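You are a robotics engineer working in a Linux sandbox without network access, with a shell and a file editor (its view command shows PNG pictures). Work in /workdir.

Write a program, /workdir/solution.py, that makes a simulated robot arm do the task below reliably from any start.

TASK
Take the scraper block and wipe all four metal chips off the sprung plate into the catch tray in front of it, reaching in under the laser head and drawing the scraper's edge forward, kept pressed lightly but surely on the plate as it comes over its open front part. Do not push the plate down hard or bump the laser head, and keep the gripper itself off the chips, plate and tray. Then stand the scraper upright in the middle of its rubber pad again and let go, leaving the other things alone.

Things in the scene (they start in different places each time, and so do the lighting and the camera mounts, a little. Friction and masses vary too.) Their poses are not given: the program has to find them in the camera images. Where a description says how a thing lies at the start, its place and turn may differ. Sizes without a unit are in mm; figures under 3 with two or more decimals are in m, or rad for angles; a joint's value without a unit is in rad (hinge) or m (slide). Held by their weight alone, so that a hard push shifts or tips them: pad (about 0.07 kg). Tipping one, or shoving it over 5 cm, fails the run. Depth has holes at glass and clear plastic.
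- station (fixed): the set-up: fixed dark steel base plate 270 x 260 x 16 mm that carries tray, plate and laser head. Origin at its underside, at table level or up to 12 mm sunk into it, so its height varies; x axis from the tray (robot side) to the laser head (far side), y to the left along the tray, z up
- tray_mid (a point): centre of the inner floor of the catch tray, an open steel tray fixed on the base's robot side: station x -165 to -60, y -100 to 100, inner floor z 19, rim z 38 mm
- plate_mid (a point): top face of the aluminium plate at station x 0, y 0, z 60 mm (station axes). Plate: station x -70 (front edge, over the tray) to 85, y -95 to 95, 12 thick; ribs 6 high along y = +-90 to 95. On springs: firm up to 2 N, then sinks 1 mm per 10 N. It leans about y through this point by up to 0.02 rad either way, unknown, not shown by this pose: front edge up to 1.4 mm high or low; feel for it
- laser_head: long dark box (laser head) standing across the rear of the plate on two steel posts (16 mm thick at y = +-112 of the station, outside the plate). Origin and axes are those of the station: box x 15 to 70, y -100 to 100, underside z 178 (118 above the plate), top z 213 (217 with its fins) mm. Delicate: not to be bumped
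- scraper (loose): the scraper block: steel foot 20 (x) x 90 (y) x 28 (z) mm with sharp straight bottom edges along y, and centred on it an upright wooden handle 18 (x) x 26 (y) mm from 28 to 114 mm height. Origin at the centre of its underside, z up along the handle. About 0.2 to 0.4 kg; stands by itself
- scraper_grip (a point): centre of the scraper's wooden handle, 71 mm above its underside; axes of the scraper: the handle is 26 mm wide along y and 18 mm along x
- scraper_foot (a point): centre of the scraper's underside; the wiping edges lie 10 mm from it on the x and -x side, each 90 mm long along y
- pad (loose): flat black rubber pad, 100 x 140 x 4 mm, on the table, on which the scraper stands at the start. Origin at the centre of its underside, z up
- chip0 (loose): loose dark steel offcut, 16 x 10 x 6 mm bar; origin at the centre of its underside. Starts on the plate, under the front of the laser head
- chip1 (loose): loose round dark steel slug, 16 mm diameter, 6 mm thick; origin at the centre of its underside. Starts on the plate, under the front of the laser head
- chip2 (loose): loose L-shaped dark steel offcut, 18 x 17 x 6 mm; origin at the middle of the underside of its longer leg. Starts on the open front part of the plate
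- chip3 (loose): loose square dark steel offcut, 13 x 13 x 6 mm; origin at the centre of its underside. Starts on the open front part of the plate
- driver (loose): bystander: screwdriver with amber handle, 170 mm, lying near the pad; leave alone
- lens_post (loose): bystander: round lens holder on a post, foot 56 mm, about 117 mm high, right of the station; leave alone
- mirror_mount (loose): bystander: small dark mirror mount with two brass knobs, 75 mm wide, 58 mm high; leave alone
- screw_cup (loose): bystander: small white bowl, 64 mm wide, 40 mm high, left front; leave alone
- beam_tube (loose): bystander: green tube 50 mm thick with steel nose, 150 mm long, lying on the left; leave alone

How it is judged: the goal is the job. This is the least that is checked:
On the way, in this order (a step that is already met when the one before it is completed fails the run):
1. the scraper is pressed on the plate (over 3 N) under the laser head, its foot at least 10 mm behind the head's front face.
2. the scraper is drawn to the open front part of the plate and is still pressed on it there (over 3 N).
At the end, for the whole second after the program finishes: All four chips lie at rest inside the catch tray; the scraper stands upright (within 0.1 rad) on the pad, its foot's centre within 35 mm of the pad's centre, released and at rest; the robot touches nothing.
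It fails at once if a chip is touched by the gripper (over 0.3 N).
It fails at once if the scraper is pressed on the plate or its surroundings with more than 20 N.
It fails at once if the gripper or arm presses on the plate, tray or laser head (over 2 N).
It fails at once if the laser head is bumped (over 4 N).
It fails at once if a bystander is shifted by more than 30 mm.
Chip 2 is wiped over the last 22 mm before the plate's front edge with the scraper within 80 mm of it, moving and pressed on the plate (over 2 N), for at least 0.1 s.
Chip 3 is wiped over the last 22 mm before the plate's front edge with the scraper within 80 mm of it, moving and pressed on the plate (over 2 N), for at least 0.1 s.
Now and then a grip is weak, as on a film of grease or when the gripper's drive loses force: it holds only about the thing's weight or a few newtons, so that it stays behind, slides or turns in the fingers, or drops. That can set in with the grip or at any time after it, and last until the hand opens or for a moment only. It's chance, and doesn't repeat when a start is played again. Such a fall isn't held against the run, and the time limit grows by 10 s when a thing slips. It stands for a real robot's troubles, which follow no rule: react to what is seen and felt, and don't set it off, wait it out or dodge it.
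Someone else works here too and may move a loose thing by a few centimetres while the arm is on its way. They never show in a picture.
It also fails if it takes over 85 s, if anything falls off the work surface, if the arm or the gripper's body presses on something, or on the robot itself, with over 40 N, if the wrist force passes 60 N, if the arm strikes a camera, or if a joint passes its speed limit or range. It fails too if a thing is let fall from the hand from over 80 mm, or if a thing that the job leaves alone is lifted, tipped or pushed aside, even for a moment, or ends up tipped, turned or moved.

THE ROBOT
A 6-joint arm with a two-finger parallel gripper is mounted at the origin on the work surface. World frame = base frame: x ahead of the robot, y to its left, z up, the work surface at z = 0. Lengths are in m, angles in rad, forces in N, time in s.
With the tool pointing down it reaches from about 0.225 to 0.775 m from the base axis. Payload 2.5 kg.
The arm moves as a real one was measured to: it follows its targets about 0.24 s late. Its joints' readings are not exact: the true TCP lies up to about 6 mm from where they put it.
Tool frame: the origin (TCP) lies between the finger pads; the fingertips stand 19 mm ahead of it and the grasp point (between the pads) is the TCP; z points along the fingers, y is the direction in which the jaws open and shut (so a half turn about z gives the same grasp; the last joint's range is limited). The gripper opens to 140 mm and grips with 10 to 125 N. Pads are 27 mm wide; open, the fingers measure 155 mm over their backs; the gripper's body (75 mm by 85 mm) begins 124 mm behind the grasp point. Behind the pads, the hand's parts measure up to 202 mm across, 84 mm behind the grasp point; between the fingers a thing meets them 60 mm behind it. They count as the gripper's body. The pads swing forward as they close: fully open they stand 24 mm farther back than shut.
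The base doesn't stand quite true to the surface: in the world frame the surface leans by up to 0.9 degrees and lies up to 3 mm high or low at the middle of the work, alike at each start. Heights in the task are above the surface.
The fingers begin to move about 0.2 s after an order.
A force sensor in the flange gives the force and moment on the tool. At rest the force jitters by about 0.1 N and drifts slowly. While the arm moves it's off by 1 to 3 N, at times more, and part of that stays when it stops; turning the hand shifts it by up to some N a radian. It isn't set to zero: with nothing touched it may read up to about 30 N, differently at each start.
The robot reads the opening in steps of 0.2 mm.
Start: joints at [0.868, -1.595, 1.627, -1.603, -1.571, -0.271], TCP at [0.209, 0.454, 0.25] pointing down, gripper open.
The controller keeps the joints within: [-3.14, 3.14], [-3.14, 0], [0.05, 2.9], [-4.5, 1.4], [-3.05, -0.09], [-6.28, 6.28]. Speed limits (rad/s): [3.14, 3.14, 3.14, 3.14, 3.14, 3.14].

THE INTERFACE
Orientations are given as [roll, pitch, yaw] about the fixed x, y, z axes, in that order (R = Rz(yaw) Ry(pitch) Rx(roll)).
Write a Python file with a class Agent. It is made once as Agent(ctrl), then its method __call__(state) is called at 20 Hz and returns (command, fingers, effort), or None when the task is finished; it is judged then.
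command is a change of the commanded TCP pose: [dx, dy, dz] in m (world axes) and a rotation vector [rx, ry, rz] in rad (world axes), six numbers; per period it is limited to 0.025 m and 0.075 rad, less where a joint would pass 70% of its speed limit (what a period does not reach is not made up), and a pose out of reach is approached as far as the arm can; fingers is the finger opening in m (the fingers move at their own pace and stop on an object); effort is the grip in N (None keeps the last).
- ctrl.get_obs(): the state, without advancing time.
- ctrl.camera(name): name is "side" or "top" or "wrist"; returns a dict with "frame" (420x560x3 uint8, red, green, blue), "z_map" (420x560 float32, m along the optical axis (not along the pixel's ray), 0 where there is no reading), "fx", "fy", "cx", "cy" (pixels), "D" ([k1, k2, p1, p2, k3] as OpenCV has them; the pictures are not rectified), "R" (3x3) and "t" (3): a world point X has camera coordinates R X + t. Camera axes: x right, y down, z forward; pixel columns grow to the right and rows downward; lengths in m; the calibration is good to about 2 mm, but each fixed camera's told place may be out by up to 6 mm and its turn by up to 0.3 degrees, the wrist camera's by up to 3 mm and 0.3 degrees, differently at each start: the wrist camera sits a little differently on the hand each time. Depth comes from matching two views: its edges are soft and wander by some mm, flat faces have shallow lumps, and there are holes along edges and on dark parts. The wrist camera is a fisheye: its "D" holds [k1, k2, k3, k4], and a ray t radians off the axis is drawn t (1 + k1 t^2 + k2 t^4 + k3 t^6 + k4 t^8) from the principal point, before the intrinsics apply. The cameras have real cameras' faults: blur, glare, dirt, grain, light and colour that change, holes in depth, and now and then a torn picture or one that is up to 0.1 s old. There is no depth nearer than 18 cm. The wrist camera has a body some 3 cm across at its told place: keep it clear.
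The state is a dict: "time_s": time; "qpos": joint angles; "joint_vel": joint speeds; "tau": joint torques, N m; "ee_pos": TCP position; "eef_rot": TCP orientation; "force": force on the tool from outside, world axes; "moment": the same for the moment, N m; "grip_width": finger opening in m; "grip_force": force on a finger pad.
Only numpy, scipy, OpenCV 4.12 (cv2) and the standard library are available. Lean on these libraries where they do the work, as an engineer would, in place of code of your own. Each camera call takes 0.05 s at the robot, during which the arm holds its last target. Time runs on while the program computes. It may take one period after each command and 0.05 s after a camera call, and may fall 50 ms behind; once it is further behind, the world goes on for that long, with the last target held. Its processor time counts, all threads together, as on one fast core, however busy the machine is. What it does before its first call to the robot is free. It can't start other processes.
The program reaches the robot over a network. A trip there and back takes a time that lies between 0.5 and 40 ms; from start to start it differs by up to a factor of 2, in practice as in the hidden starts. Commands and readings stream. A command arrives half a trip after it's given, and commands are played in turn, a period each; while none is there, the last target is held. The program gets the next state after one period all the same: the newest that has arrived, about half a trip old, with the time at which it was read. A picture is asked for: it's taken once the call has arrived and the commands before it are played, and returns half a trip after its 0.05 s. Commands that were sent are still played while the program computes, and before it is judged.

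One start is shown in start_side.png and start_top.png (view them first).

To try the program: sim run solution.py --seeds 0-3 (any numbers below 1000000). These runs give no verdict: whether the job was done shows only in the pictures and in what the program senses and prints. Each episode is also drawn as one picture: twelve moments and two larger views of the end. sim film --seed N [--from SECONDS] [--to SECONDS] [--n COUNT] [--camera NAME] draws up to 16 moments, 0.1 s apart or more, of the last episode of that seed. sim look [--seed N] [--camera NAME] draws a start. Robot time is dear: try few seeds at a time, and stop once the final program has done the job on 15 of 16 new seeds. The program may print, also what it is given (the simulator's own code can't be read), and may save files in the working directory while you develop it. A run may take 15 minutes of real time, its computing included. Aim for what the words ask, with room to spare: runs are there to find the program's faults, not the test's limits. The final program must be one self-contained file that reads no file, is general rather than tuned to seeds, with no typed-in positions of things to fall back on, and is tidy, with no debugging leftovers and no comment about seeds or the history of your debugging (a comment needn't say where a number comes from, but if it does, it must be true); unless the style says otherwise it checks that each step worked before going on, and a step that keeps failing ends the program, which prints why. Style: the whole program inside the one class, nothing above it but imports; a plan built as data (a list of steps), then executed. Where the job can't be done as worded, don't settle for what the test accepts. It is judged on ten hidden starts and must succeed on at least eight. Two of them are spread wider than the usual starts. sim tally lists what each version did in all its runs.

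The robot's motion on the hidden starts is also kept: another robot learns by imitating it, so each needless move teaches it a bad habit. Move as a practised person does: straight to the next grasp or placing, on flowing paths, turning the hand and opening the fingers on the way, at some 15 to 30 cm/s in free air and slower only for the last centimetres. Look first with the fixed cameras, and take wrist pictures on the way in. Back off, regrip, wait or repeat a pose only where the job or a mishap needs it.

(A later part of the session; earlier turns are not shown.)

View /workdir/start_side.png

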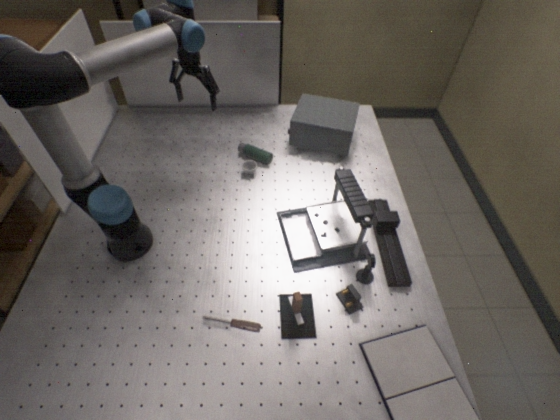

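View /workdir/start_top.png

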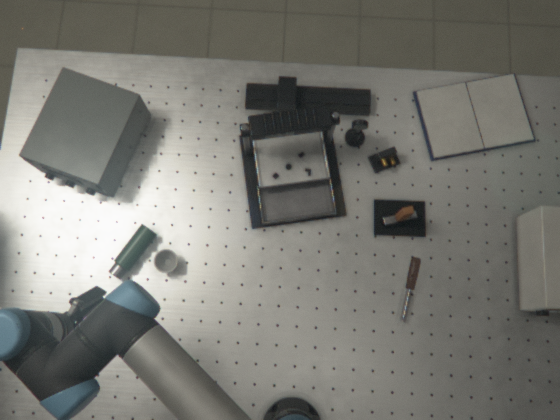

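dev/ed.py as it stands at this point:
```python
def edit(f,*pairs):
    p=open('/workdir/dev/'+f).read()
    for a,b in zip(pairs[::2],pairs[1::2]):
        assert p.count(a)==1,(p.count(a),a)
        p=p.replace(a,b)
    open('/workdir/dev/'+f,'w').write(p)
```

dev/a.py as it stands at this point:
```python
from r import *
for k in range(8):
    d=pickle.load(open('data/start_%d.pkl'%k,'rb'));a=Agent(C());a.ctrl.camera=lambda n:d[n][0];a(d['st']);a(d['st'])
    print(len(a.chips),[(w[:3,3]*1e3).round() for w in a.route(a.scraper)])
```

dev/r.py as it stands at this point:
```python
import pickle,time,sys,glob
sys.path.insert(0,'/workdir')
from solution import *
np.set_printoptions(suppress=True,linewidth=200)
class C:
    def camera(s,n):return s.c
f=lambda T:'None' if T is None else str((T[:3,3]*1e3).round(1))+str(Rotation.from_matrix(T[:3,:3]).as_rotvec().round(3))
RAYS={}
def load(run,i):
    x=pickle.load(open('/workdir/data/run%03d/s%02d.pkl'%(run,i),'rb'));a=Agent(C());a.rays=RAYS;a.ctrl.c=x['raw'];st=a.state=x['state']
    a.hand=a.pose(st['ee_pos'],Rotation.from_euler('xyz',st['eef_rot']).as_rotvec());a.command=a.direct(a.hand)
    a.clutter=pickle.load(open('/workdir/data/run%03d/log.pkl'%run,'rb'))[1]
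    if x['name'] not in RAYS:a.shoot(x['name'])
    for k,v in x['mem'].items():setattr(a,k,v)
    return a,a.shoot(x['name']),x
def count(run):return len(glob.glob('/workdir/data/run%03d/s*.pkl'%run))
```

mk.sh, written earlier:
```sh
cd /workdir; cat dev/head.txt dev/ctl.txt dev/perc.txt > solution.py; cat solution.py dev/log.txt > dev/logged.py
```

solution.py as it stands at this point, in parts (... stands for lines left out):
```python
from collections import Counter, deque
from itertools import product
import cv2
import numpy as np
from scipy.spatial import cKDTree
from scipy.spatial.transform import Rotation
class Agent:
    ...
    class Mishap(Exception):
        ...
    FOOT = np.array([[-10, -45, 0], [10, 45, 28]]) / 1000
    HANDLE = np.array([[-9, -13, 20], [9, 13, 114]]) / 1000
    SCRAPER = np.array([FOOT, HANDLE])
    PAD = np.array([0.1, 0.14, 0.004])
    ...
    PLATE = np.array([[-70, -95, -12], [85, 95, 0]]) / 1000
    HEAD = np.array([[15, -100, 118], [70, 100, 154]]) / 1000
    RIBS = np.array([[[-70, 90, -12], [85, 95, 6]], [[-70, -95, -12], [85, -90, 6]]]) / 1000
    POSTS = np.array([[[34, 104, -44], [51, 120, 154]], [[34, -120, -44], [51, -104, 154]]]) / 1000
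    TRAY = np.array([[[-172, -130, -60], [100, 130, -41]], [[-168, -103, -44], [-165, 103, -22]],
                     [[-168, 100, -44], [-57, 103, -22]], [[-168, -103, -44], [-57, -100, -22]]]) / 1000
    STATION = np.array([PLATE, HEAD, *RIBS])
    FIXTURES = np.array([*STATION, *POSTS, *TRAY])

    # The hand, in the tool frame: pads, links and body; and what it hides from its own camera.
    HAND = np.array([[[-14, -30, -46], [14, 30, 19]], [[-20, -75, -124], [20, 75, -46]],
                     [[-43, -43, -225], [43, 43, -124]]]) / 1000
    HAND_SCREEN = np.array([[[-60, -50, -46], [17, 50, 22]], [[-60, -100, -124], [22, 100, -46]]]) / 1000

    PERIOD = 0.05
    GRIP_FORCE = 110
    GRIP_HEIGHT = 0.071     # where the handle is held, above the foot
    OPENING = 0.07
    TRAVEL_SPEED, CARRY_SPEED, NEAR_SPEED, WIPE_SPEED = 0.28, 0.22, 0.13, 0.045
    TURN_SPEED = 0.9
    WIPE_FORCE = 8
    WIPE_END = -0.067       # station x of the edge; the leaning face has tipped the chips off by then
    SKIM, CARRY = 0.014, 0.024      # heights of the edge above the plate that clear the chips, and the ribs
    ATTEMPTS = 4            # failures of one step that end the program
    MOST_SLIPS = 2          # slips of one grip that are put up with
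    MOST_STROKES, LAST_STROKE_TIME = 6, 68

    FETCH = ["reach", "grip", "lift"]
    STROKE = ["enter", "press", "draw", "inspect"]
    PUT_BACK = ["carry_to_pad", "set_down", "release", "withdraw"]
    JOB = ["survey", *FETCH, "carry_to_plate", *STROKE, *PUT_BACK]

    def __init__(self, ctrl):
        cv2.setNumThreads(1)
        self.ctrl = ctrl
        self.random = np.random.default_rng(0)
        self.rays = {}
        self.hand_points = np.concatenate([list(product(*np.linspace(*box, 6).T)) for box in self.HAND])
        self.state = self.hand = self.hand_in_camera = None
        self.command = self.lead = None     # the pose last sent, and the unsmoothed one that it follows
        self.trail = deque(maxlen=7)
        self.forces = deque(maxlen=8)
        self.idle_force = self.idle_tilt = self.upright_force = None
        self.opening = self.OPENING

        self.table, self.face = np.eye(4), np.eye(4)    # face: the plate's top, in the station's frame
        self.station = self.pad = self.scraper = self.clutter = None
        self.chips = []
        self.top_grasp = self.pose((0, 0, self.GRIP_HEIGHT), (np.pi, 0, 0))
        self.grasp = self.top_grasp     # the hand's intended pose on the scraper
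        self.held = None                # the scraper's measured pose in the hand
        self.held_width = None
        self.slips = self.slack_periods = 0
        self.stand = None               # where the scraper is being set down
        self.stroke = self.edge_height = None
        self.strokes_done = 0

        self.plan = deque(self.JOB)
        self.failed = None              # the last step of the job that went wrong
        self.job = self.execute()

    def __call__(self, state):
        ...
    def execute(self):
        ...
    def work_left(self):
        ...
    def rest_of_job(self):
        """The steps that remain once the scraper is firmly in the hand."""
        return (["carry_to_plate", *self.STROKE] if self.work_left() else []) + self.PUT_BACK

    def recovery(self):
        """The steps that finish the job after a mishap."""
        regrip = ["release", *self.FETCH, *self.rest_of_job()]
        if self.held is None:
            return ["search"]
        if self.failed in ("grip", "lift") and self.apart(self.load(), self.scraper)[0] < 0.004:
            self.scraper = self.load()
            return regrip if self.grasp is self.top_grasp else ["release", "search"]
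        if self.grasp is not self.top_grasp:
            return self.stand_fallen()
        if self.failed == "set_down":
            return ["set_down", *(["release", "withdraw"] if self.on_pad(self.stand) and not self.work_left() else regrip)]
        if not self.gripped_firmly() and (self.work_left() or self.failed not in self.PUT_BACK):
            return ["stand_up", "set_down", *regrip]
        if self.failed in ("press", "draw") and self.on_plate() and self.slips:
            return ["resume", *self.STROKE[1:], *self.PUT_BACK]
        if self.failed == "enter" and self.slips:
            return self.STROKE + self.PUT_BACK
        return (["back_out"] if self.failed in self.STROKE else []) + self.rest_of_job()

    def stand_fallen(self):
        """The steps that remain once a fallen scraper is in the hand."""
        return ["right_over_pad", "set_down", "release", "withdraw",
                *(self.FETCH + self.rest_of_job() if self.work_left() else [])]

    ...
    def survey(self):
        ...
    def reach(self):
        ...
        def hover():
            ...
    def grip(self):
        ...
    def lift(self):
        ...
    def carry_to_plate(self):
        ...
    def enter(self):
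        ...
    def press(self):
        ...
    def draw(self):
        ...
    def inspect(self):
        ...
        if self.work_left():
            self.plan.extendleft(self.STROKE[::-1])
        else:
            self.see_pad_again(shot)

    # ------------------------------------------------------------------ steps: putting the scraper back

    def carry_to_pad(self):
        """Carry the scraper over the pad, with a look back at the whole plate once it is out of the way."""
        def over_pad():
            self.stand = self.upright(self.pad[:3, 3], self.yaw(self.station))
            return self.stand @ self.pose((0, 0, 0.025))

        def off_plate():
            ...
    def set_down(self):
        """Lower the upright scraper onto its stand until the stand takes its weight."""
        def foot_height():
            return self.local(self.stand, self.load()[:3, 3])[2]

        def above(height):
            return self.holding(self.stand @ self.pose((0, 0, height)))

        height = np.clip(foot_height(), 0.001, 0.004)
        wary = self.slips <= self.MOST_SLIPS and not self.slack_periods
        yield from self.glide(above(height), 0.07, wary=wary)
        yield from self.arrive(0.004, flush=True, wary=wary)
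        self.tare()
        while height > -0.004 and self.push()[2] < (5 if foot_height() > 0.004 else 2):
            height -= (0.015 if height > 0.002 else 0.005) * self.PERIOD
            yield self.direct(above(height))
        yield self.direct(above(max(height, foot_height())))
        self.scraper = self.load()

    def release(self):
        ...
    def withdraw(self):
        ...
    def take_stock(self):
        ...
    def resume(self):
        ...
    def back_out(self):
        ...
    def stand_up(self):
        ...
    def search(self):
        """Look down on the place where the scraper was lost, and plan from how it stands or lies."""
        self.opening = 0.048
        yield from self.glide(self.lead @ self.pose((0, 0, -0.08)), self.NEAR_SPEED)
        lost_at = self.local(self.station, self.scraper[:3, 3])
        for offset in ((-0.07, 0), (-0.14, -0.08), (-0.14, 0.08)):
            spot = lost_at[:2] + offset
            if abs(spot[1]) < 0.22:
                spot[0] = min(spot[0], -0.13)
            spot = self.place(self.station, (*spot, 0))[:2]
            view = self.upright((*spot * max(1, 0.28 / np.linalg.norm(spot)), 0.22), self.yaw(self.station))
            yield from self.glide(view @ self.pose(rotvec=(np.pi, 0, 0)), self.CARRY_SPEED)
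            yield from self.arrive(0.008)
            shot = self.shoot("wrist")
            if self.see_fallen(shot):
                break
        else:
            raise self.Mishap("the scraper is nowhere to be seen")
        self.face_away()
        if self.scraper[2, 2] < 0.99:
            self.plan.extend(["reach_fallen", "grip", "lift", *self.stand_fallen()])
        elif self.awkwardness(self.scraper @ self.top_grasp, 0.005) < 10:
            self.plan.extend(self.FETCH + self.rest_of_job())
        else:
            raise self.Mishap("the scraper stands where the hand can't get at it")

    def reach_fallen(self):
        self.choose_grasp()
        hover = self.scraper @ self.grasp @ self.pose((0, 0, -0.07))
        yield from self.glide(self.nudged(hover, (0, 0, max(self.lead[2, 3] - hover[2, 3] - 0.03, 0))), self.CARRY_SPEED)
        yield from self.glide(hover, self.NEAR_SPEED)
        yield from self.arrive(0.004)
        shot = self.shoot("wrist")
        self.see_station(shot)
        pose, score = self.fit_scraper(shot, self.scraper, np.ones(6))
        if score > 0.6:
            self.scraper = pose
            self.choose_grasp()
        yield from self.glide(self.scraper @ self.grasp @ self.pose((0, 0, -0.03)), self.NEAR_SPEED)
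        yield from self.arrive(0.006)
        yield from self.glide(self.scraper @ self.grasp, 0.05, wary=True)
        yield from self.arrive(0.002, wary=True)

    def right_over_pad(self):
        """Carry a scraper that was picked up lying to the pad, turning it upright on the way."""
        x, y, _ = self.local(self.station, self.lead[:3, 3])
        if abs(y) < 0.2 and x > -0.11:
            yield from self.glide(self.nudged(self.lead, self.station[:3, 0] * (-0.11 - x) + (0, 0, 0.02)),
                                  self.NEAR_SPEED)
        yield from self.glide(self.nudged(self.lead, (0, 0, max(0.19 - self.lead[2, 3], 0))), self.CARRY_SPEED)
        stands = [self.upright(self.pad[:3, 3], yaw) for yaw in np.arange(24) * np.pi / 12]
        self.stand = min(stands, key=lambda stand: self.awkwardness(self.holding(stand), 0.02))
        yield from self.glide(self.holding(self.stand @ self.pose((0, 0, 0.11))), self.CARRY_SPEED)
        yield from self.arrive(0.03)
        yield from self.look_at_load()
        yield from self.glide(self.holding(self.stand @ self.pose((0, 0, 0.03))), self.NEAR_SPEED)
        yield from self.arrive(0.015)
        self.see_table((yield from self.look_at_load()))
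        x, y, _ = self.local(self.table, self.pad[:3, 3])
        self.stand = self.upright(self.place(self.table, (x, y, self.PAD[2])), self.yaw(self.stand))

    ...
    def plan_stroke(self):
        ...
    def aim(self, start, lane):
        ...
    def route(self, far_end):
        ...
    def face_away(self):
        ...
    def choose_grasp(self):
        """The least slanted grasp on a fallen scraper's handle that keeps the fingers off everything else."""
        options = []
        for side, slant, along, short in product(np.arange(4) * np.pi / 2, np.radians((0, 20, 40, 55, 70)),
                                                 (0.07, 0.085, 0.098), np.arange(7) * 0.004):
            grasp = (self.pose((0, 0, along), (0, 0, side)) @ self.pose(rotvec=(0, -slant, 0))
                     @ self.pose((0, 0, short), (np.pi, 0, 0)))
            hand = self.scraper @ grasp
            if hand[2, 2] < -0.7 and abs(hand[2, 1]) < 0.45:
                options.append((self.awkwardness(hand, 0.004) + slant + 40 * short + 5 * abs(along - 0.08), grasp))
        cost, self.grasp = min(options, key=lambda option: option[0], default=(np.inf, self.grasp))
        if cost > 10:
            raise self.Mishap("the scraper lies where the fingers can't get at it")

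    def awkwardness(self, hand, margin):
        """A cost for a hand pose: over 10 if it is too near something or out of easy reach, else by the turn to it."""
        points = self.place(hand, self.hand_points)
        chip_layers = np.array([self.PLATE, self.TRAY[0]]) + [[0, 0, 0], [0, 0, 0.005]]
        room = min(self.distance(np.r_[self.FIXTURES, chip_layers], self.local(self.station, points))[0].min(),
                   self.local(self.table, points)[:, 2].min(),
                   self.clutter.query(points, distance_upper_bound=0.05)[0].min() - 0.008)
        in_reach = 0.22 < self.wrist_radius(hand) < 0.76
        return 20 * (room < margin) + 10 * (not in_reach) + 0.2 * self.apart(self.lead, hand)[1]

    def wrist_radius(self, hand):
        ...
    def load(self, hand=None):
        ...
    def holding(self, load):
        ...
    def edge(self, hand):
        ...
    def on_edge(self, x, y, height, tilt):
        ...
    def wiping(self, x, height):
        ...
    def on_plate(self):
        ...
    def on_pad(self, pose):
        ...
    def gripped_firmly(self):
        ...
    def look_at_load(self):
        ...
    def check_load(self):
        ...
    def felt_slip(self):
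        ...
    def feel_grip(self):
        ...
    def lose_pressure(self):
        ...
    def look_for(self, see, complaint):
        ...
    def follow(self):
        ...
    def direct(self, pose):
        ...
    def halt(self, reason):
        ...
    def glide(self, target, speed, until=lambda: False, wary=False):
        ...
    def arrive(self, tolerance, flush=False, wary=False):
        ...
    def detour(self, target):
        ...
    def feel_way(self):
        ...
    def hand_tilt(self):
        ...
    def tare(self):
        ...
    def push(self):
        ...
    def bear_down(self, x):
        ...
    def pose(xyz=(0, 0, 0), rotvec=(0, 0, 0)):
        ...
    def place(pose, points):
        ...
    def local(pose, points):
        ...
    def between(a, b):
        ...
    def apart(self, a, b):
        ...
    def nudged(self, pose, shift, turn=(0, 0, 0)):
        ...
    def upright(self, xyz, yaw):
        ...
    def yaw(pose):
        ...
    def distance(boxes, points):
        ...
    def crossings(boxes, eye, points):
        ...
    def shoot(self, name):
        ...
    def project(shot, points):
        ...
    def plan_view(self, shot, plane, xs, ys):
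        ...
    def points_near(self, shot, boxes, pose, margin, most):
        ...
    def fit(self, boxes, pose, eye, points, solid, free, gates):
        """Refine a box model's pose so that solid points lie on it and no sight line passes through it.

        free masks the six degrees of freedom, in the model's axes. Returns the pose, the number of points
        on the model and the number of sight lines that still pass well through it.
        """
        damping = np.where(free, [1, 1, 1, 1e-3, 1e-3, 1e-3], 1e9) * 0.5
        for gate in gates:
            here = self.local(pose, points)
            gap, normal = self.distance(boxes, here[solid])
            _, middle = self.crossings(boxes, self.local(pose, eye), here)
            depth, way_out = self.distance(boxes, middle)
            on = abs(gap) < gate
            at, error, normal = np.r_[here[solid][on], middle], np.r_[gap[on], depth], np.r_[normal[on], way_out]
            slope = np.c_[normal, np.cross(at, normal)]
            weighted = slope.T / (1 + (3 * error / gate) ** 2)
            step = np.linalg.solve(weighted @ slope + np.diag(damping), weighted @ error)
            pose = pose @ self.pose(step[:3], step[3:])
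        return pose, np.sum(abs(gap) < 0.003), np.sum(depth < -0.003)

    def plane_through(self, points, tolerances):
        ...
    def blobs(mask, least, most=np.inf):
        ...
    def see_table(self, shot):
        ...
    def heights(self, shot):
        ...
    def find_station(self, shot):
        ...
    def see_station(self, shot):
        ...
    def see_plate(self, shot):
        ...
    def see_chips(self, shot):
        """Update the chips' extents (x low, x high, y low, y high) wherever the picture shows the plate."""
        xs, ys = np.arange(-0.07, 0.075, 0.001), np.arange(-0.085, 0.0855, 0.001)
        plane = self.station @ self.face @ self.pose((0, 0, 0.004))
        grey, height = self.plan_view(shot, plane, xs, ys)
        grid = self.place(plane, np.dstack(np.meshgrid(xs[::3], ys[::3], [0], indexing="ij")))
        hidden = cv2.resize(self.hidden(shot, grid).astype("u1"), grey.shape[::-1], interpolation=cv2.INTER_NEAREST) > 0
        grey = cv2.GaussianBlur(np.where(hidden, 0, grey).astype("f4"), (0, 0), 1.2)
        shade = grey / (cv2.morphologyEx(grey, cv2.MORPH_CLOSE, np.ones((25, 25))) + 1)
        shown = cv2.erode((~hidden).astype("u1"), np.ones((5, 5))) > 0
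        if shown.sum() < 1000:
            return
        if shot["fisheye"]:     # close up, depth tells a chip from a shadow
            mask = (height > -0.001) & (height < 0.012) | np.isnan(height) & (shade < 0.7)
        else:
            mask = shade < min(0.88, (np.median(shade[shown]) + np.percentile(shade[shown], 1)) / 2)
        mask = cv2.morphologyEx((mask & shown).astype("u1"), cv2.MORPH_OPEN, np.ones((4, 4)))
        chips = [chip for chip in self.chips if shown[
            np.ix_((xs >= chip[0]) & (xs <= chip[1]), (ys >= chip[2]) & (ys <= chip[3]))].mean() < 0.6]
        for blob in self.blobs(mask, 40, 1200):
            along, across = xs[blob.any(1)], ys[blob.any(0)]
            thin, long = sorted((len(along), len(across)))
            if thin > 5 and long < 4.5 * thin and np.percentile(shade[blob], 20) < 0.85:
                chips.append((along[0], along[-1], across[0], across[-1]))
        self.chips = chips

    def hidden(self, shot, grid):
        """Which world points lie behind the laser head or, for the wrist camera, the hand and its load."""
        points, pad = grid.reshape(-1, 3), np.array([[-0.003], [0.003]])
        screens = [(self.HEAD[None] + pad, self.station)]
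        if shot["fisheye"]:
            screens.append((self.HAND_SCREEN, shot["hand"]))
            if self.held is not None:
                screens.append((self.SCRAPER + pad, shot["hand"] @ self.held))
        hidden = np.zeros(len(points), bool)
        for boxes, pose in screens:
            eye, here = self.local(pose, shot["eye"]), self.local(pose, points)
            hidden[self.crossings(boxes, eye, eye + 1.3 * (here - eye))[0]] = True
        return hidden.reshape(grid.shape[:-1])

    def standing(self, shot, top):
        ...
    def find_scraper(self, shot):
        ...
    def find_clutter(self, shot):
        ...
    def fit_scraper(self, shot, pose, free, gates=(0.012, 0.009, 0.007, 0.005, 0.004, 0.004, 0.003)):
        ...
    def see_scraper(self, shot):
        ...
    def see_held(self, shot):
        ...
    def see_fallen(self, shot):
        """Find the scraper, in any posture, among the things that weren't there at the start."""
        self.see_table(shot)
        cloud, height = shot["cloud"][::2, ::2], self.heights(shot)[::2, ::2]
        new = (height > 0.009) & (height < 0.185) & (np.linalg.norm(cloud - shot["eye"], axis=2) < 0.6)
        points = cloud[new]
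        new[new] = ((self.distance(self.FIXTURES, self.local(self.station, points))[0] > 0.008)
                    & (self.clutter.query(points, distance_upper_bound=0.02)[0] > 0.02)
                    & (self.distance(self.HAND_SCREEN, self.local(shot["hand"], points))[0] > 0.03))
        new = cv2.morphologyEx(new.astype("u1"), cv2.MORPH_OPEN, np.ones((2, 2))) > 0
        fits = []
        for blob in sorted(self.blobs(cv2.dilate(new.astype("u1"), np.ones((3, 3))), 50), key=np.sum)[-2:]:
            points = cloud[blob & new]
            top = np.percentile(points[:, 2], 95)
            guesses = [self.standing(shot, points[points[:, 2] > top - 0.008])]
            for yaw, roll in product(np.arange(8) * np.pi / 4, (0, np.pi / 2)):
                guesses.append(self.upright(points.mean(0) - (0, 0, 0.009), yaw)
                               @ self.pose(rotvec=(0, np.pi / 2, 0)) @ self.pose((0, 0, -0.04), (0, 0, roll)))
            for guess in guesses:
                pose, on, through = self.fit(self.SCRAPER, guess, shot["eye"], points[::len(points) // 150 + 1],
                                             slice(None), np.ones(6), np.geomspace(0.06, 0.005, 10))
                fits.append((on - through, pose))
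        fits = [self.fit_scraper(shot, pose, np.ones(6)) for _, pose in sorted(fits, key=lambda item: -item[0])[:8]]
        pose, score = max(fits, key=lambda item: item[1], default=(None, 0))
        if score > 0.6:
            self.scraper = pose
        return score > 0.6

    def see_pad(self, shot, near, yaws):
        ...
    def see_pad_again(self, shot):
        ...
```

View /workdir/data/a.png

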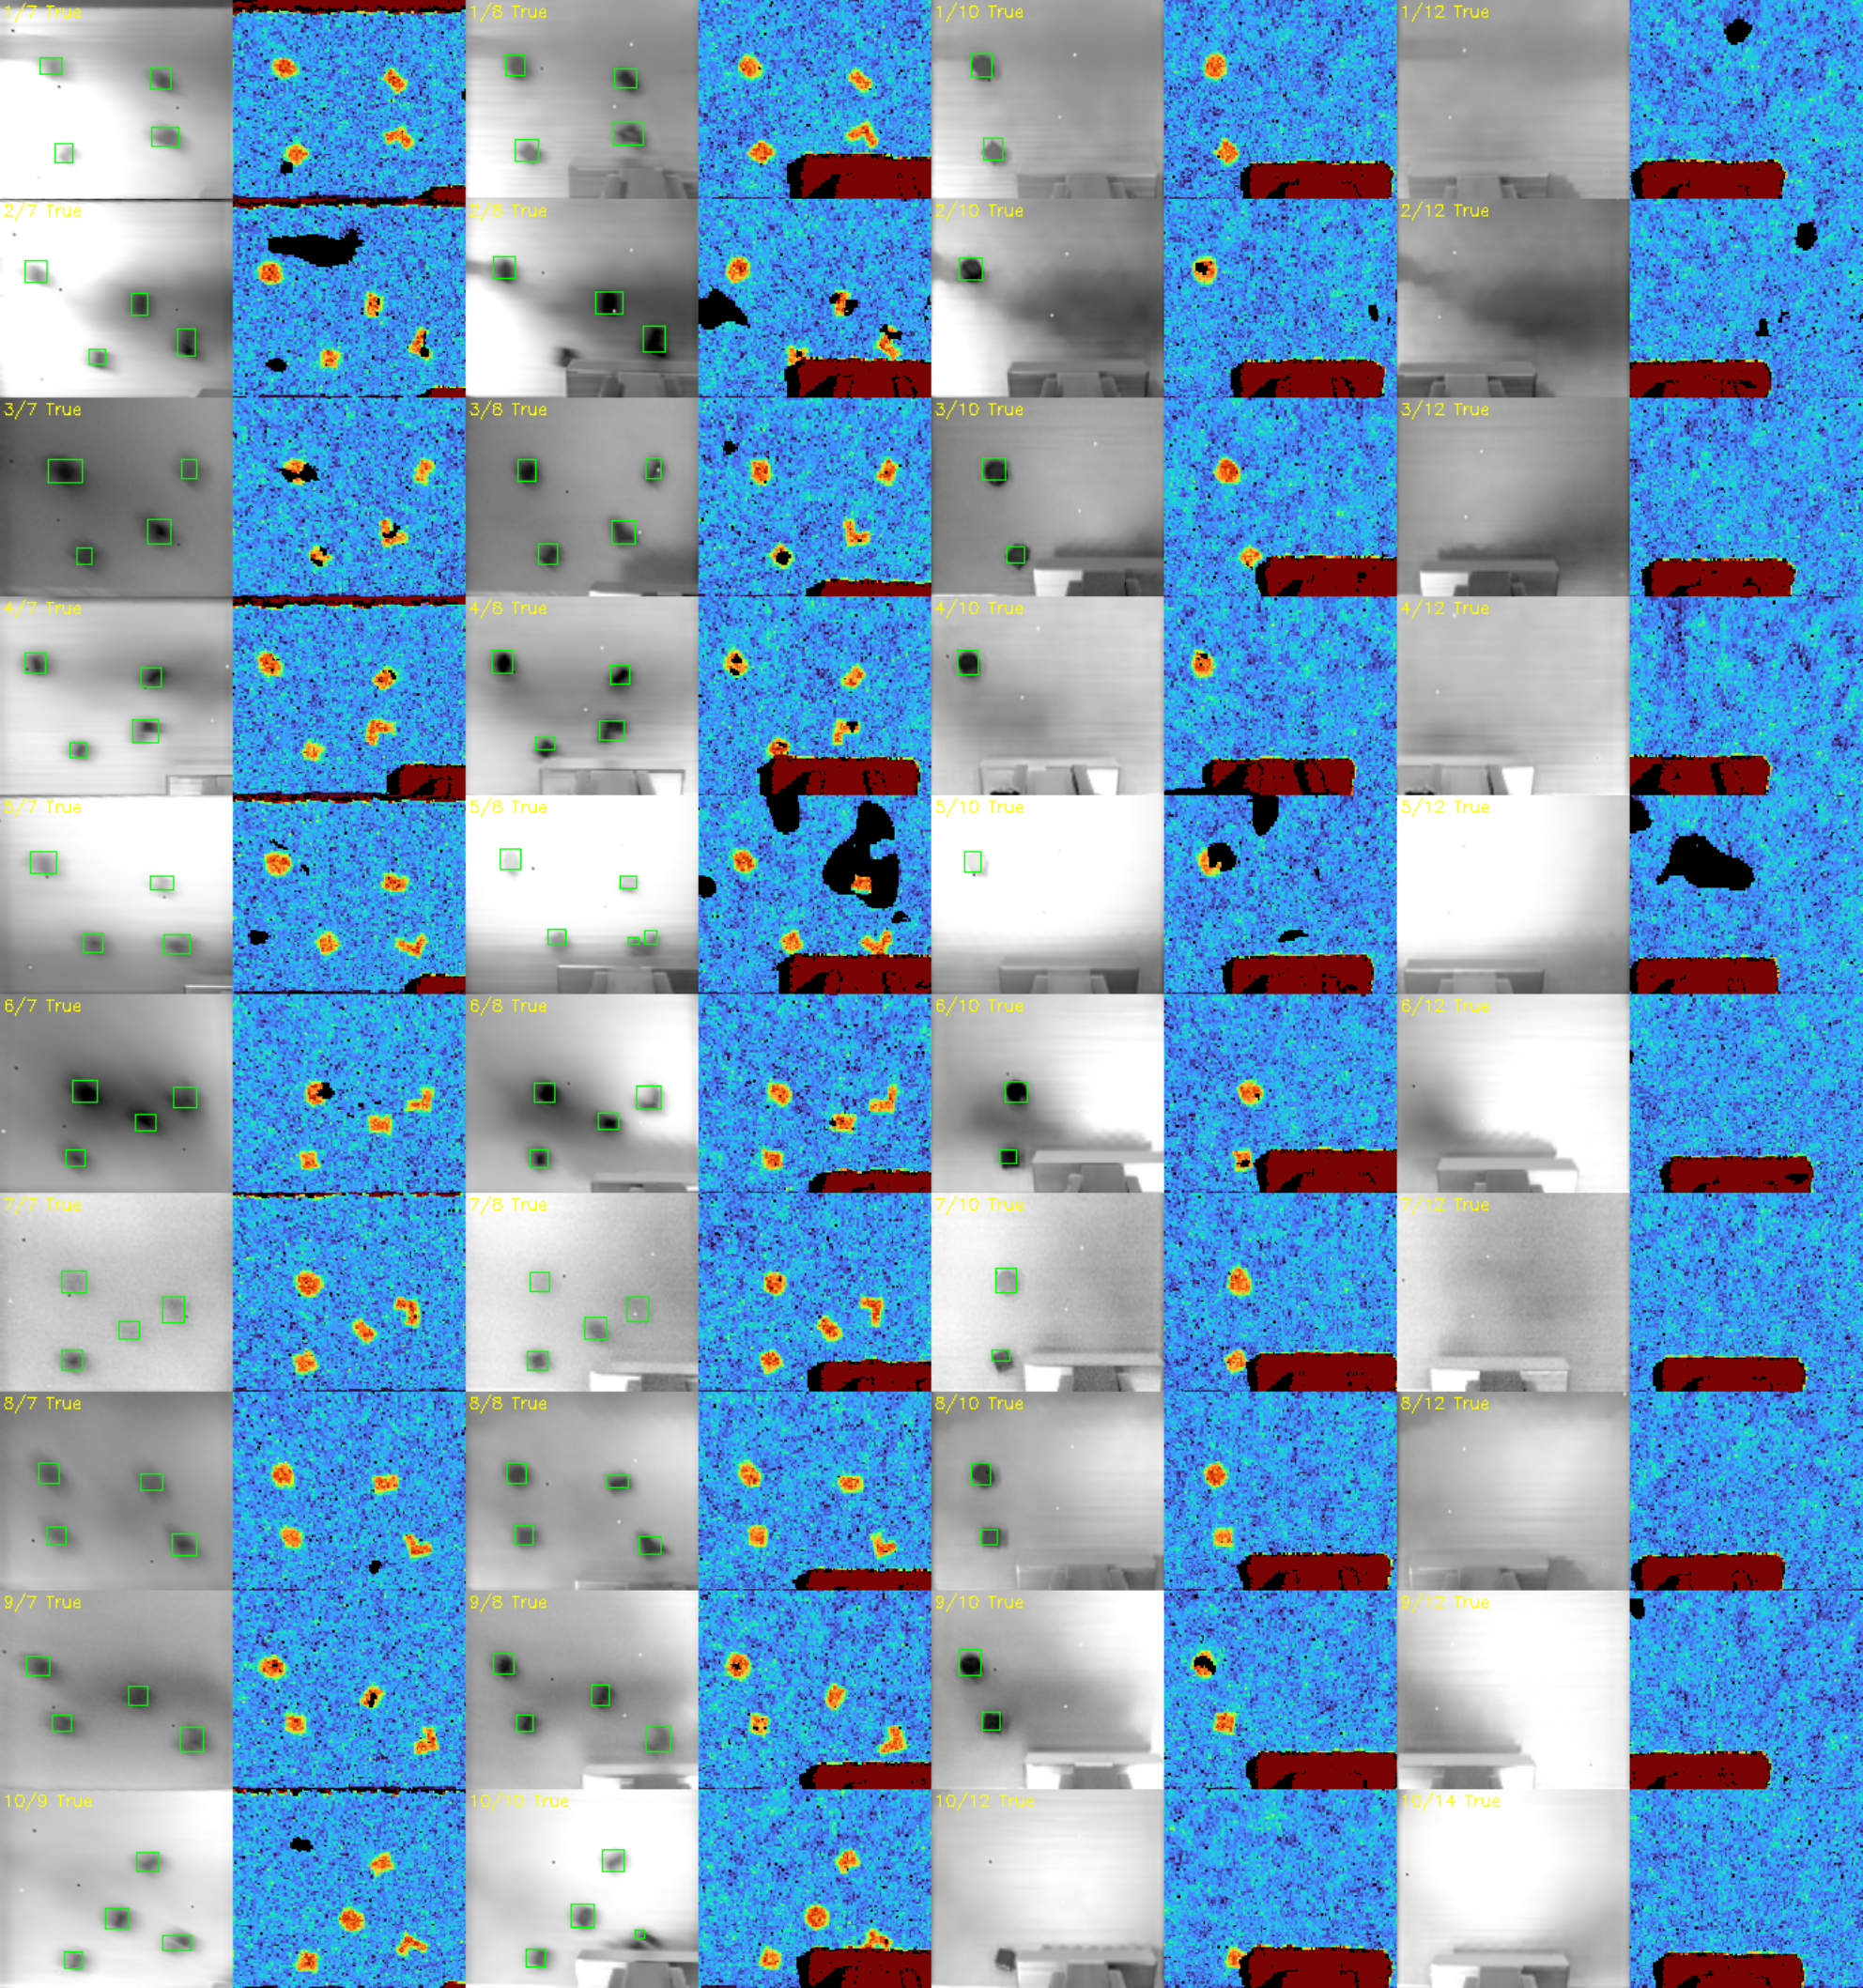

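```bash
cd /workdir; cat > dev/e3.py <<'E'
from ed import edit
edit('perc.txt',
'''        if shot["fisheye"]:     # close up, depth tells a chip from a shadow
            mask = (height > -0.001) & (height < 0.012) | np.isnan(height) & (shade < 0.7)
        else:
            mask = shade < min(0.88, (np.median(shade[shown]) + np.percentile(shade[shown], 1)) / 2)
        mask = cv2.morphologyEx((mask & shown).astype("u1"), cv2.MORPH_OPEN, np.ones((4, 4)))
        chips = [chip for chip in self.chips if shown[
            np.ix_((xs >= chip[0]) & (xs <= chip[1]), (ys >= chip[2]) & (ys <= chip[3]))].mean() < 0.6]
''','''        if shot["fisheye"]:     # close up, depth tells a chip from a shadow; its holes are judged by colour
            mask = (height > -0.001) & (height < 0.012) | np.isnan(height) & (shade < 0.8)
        else:
            mask = shade < min(0.88, (np.median(shade[shown]) + np.percentile(shade[shown], 1)) / 2)
        mask = cv2.morphologyEx(cv2.medianBlur((mask & shown).astype("u1"), 3), cv2.MORPH_OPEN, np.ones((4, 4)))
        chip_high = shot["fisheye"] & (abs(height - 0.002) < 0.0015)
        measured = shown & (height < 0.012)
        chips = [chip for chip in self.chips if measured[
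            np.ix_((xs >= chip[0]) & (xs <= chip[1]), (ys >= chip[2]) & (ys <= chip[3]))].mean() < 0.7]
''',
"""            if thin > 5 and long < 4.5 * thin and np.percentile(shade[blob], 20) < 0.85:
""","""            distinct = np.percentile(shade[blob], 20) < 0.85 or chip_high[blob].sum() > 40
            if distinct and thin > 5 and long < 4.5 * thin:
""",
"""            here = self.local(pose, points)
            gap, normal = self.distance(boxes, here[solid])
            _, middle = self.crossings(boxes, self.local(pose, eye), here)
""","""            here, viewer = self.local(pose, points), self.local(pose, eye)
            gap, normal = self.distance(boxes, here[solid])
            sight = here[solid] - viewer
            facing = np.einsum("ni,ni->n", normal, sight) < 0.4 * np.linalg.norm(sight, axis=1)
            _, middle = self.crossings(boxes, viewer, here)
""",
"on = abs(gap) < gate\n","on = facing & (abs(gap) < gate)\n",
"np.sum(abs(gap) < 0.003)","np.sum(facing & (abs(gap) < 0.003))",
'''            points = cloud[blob & new]
            top = np.percentile(points[:, 2], 95)
            guesses = [self.standing(shot, points[points[:, 2] > top - 0.008])]
            for yaw, roll in product(np.arange(8) * np.pi / 4, (0, np.pi / 2)):
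                guesses.append(self.upright(points.mean(0) - (0, 0, 0.009), yaw)
                               @ self.pose(rotvec=(0, np.pi / 2, 0)) @ self.pose((0, 0, -0.04), (0, 0, roll)))
            for guess in guesses:
                pose, on, through = self.fit(self.SCRAPER, guess, shot["eye"], points[::len(points) // 150 + 1],
                                             slice(None), np.ones(6), np.geomspace(0.06, 0.005, 10))
                fits.append((on - through, pose))
''','''            points = cloud[blob & new]
            top = np.percentile(points[:, 2], 95)
            guesses = [(self.standing(shot, points[points[:, 2] > top - 0.008]), (1, 1, 0, 0, 0, 1))]
            for yaw in np.arange(8) * np.pi / 4:    # lying flat, or on an end of its foot
                flat = (self.upright(points.mean(0) - (0, 0, 0.011), yaw)
                        @ self.pose(rotvec=(0, np.pi / 2, 0)) @ self.pose((0, 0, -0.04)))
                guesses += [(flat, (0, 1, 1, 1, 0, 0)), (flat @ self.pose(rotvec=(0, 0, np.pi / 2)), (1, 0, 1, 0, 1, 0))]
            points = points[::len(points) // 150 + 1]
            for pose, level in guesses:
                for free, gates in ((level, np.geomspace(0.08, 0.02, 6)), (np.ones(6), np.geomspace(0.025, 0.005, 6))):
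                    pose, on, through = self.fit(self.SCRAPER, pose, shot["eye"], points, slice(None), free, gates)
                fits.append((on - through, pose))
''',
"key=lambda item: -item[0])[:8]]","key=lambda item: -item[0])[:5]]")
edit('head.txt',
"""    HAND_SCREEN""","""    WRIST = np.array([[[-90, -90, -400], [90, 90, -240]], [[43, -25, -230], [90, 25, -185]]]) / 1000
    HAND_SCREEN""",
"pads, links and body; and what it hides from its own camera.","pads, links and body; the wrist and camera; what it hides from that camera.")
edit('ctl.txt',
"for box in self.HAND])","for box in (*self.HAND, *self.WRIST)])",
'''        """The steps that remain once a fallen scraper is in the hand."""
''','''        """The steps that remain once a fallen scraper is in the hand. Held crosswise, it needs a better grip first."""
        if abs(self.grasp[2, 2]) < 0.1:
            return ["lay_over_pad", "set_down", "release", "search"]
''',
'''self.plan.extend(["reach_fallen", "grip", "lift", *self.stand_fallen()])''','''self.choose_grasp()
            self.plan.extend(["reach_fallen", "grip", "lift", "go_on_fallen"])''',
'''    def reach_fallen(self):
        self.choose_grasp()
''','''    def reach_fallen(self):
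''',
'''        yield from self.glide(self.scraper @ self.grasp, 0.05, wary=True)
        yield from self.arrive(0.002, wary=True)
''','''        yield from self.glide(self.scraper @ self.grasp, 0.05, wary=True)
        yield from self.arrive(0.002, wary=True)
        self.plan.extend(["grip", "lift", *self.stand_fallen()])
''',
'''self.plan.extend(["reach_fallen", "grip", "lift", "go_on_fallen"])''','''self.plan.append("reach_fallen")''',
'''        """Carry a scraper that was picked up lying to the pad, turning it upright on the way."""
        x, y, _''','''        """Carry a scraper that was picked up lying to the pad, turning it upright on the way."""
        stands = [self.upright(self.pad[:3, 3], yaw) for yaw in np.arange(24) * np.pi / 12]
        yield from self.bring_over_pad(min(stands, key=lambda stand: self.awkwardness(self.holding(stand), 0.02)))

    def lay_over_pad(self):
        """Carry it to the pad lying, turned so that a slanted grasp can reach its handle there."""
        side = Rotation.from_matrix(self.grasp[:3, :3] @ self.slanted(0, np.pi / 2, 0, 0)[:3, :3].T).as_rotvec()
        thickness = abs(self.grasp[:2, 2]) @ self.FOOT[1, :2]
        flat = self.pose((0.04, 0, thickness), (0, -np.pi / 2, 0)) @ np.linalg.inv(self.pose(rotvec=-side))
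        regrasp = self.slanted(side[2], np.radians(55), 0.085, 0.03)
        stands = [self.upright(self.pad[:3, 3], yaw) @ flat for yaw in np.arange(24) * np.pi / 12]
        yield from self.bring_over_pad(min(stands, key=lambda stand: self.awkwardness(stand @ regrasp, 0.01)))

    def bring_over_pad(self, stand):
        x, y, _''',
'''        stands = [self.upright(self.pad[:3, 3], yaw) for yaw in np.arange(24) * np.pi / 12]
        self.stand = min(stands, key=lambda stand: self.awkwardness(self.holding(stand), 0.02))
        yield from self.glide(self.holding(self.stand @ self.pose((0, 0, 0.11))), self.CARRY_SPEED)
        yield from self.arrive(0.03)
        yield from self.look_at_load()
        yield from self.glide(self.holding(self.stand @ self.pose((0, 0, 0.03))), self.NEAR_SPEED)
        yield from self.arrive(0.015)
        self.see_table((yield from self.look_at_load()))
        x, y, _ = self.local(self.table, self.pad[:3, 3])
        self.stand = self.upright(self.place(self.table, (x, y, self.PAD[2])), self.yaw(self.stand))
''','''        over = self.holding(stand)
        yield from self.glide(self.nudged(over, (0, 0, 0.19 - over[2, 3])), self.CARRY_SPEED)
        yield from self.arrive(0.03)
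        yield from self.look_at_load()
        yield from self.glide(self.holding(self.nudged(stand, (0, 0, 0.03))), self.NEAR_SPEED)
        yield from self.arrive(0.015)
        self.see_table((yield from self.look_at_load()))
        self.stand = self.nudged(stand, (0, 0, self.PAD[2] - self.local(self.table, self.pad[:3, 3])[2]))
''',
'''        """Lower the upright scraper onto its stand until the stand takes its weight."""
        def foot_height():
            return self.local(self.stand, self.load()[:3, 3])[2]

        def above(height):
            return self.holding(self.stand @ self.pose((0, 0, height)))
''','''        """Lower the scraper to its stand until it is felt to rest there."""
        def foot_height():
            return self.load()[2, 3] - self.stand[2, 3]

        def above(height):
            return self.holding(self.nudged(self.stand, (0, 0, height)))
''',
'''np.radians((0, 20, 40, 55, 70)),
                                                 (0.07, 0.085, 0.098), np.arange(7) * 0.004):
            grasp = (self.pose((0, 0, along), (0, 0, side)) @ self.pose(rotvec=(0, -slant, 0))
                     @ self.pose((0, 0, short), (np.pi, 0, 0)))
            hand''','''np.radians((0, 20, 40, 55, 70, 90)),
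                                                 (0.07, 0.085, 0.098), np.arange(7) * 0.004):
            grasp = self.slanted(side, slant, along, short)
            hand''',
'''                options.append((self.awkwardness(hand, 0.004) + slant + 40 * short + 5 * abs(along - 0.08), grasp))
''','''                cost = self.awkwardness(hand, 0.004) + slant ** 2 + 60 * short + 5 * abs(along - 0.08)
                options.append((cost, grasp))
''',
'''    def awkwardness(''','''    def slanted(self, side, slant, along, short):
        """A grasp from one side of the handle, slanted from its axis, at a height along it and short of its middle."""
        return (self.pose((0, 0, along), (0, 0, side)) @ self.pose(rotvec=(0, -slant, 0))
                @ self.pose((0, 0, short), (np.pi, 0, 0)))

    def awkwardness(''',
"@ np.linalg.inv(self.pose(rotvec=-side))","@ self.pose(rotvec=-side)",
'''        if self.grasp is not self.top_grasp:
            return self.stand_fallen()
''','''        if self.grasp is not self.top_grasp:
            return self.stand_fallen()[self.failed == "set_down":]
''')
edit('log.txt',"'step_back'","'lay_over_pad'")
E
cd dev; python e3.py; cd ..; sh dev/mk.sh; cat > dev/a.py <<'E'
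from r import *
for i in (7,8,9,10):
    a,s,x=load(12,i);t=time.time();print(a.see_fallen(s),f(a.scraper),a.fit_scraper(s,a.scraper,np.ones(6))[1],time.time()-t)
    t=time.time()
    try:a.choose_grasp();print(f(a.grasp),a.grasp[2,2].round(2),time.time()-t)
    except Exception as e:print(e)
# regression over all saved wrist pictures
for run in range(1,12):
    o=[]
    for i in range(2,count(run)):
        a,s,x=load(run,i)
        if x['name']!='wrist':continue
        if a.held is not None:
            sc=a.fit_scraper(s,s['hand']@a.held,np.ones(6),(.008,.006,.004,.003,.003))[1];r='h%.2f'%sc
            if x['step'] in('carry_to_plate','inspect','carry_to_pad'):
                a.held=a.see_held(s);ok=a.see_station(s);a.see_chips(s);r+='/%s%d'%('' if ok else 'X',len(a.chips))
        else:
            ok=a.see_scraper(s);r='s%.2f%s'%(a.fit_scraper(s,a.scraper,(1,1,1,0,0,1))[1],'' if ok else 'X')
            if x['step']=='reach':r+='(%d)'%(a.apart(x['mem']['scraper'],a.scraper)[0]*1e3)
        o.append(r)
    print(run,' '.join(o))
E
OMP_NUM_THREADS=1 OPENBLAS_NUM_THREADS=1 python dev/a.py
```

```text
True [526.1 -20.5  15.3][-0.052  1.569  0.032] 0.9395017793594306 0.15534567832946777
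[-16.   0.  85.][ 2.221 -0.     2.221] -0.0 0.10941791534423828
True [524.4 -21.4  14.8][-0.059  1.574  0.039] 0.9327272727272727 0.1294236183166504
[-16.   0.  85.][ 2.221 -0.     2.221] -0.0 0.11553764343261719
True [523.8 -20.1  14.8][-0.056  1.575  0.028] 0.9247311827956989 0.16934776306152344
[-16.   0.  85.][ 2.221 -0.     2.221] -0.0 0.13092041015625
True [524.4 -20.9  14.8][-0.05   1.575  0.034] 0.9310344827586207 0.14930176734924316
[-16.   0.  85.][ 2.221 -0.     2.221] -0.0 0.16502690315246582
1 s0.92(9) s0.93(1) s0.97(1) h0.96 h0.94 h0.95/4 h0.94/4 h0.95 h0.95/2 h0.94 h0.96/0 h0.94/0 h0.95/0 h0.96/1 s0.95
2 s0.93(8) s0.94(1) s0.96(0) h0.96 h0.94 h0.94/4 h0.94/5 h0.93 h0.94/2 h0.95 h0.92/1 h0.94/1 h0.95/0 h0.94/1 s0.96
3 s0.95(17) s0.95(7) s0.97(0) h0.94 h0.94 h0.94/5 h0.95/5 h0.90 h0.94/2 h0.95 h0.93/0 h0.94/0 h0.94/0 h0.95/3 s0.95
4 s0.95(15) s0.95(0) s0.97(0) h0.93 h0.93 h0.94/4 h0.94/5 h0.87 h0.90/1 h0.91 h0.92/0 h0.93/0 h0.93/0 h0.95/1 s0.95
5 s0.93(9) s0.95(2) s0.97(0) h0.96 h0.95 h0.95/4 h0.95/7 h0.93 h0.93/2 h0.95 h0.94/0 h0.95/0 h0.96/0 h0.95/1 s0.95
6 s0.92(10) s0.94(1) s0.96(0) h0.94 h0.93 h0.94/4 h0.95/4 h0.92 h0.95/2 h0.93 h0.93/0 h0.94/0 h0.95/1 h0.97/0 s0.95
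7 s0.94(8) s0.93(1) s0.97(0) h0.95 h0.93 h0.95/4 h0.95/4 h0.94 h0.93/3 h0.93 h0.94/0 h0.94/0 h0.94/0 h0.95/0 s0.96
8 s0.95(11) s0.94(2) s0.96(0) h0.94 h0.93 h0.95/4 h0.93/4 h0.94 h0.93/2 h0.95 h0.93/0 h0.93/0 h0.95/0 h0.95/0 s0.97
9 s0.94(11) s0.94(1) s0.96(1) h0.96 h0.96 h0.95/4 h0.94/4 h0.93 h0.94/3 h0.94 h0.94/0 h0.94/0 h0.95/0 h0.94/0 s0.95
10 s0.51X(0) s0.35X(0) s0.37X(0) s0.96(20) s0.96(0) h0.95 h0.92 h0.88/4 h0.94/5 h0.91 h0.94/1 h0.94 h0.93/0 h0.94/0 h0.95/0 h0.95/1 s0.95
11 s0.94(8) s0.94(1) s0.96(0) h0.96 h0.93 h0.94/5 h0.96/4 h0.93 h0.93 h0.90 h0.95 h0.94 h0.96 s0.97(0) s0.97(0) h0.94 h0.93 h0.93/3 h0.94/2 h0.95 h0.94/0 h0.95/4 h0.96 h0.95/4 h0.96/2 h0.94 h0.92/0 h0.95/3 h0.96/5 s0.96
```

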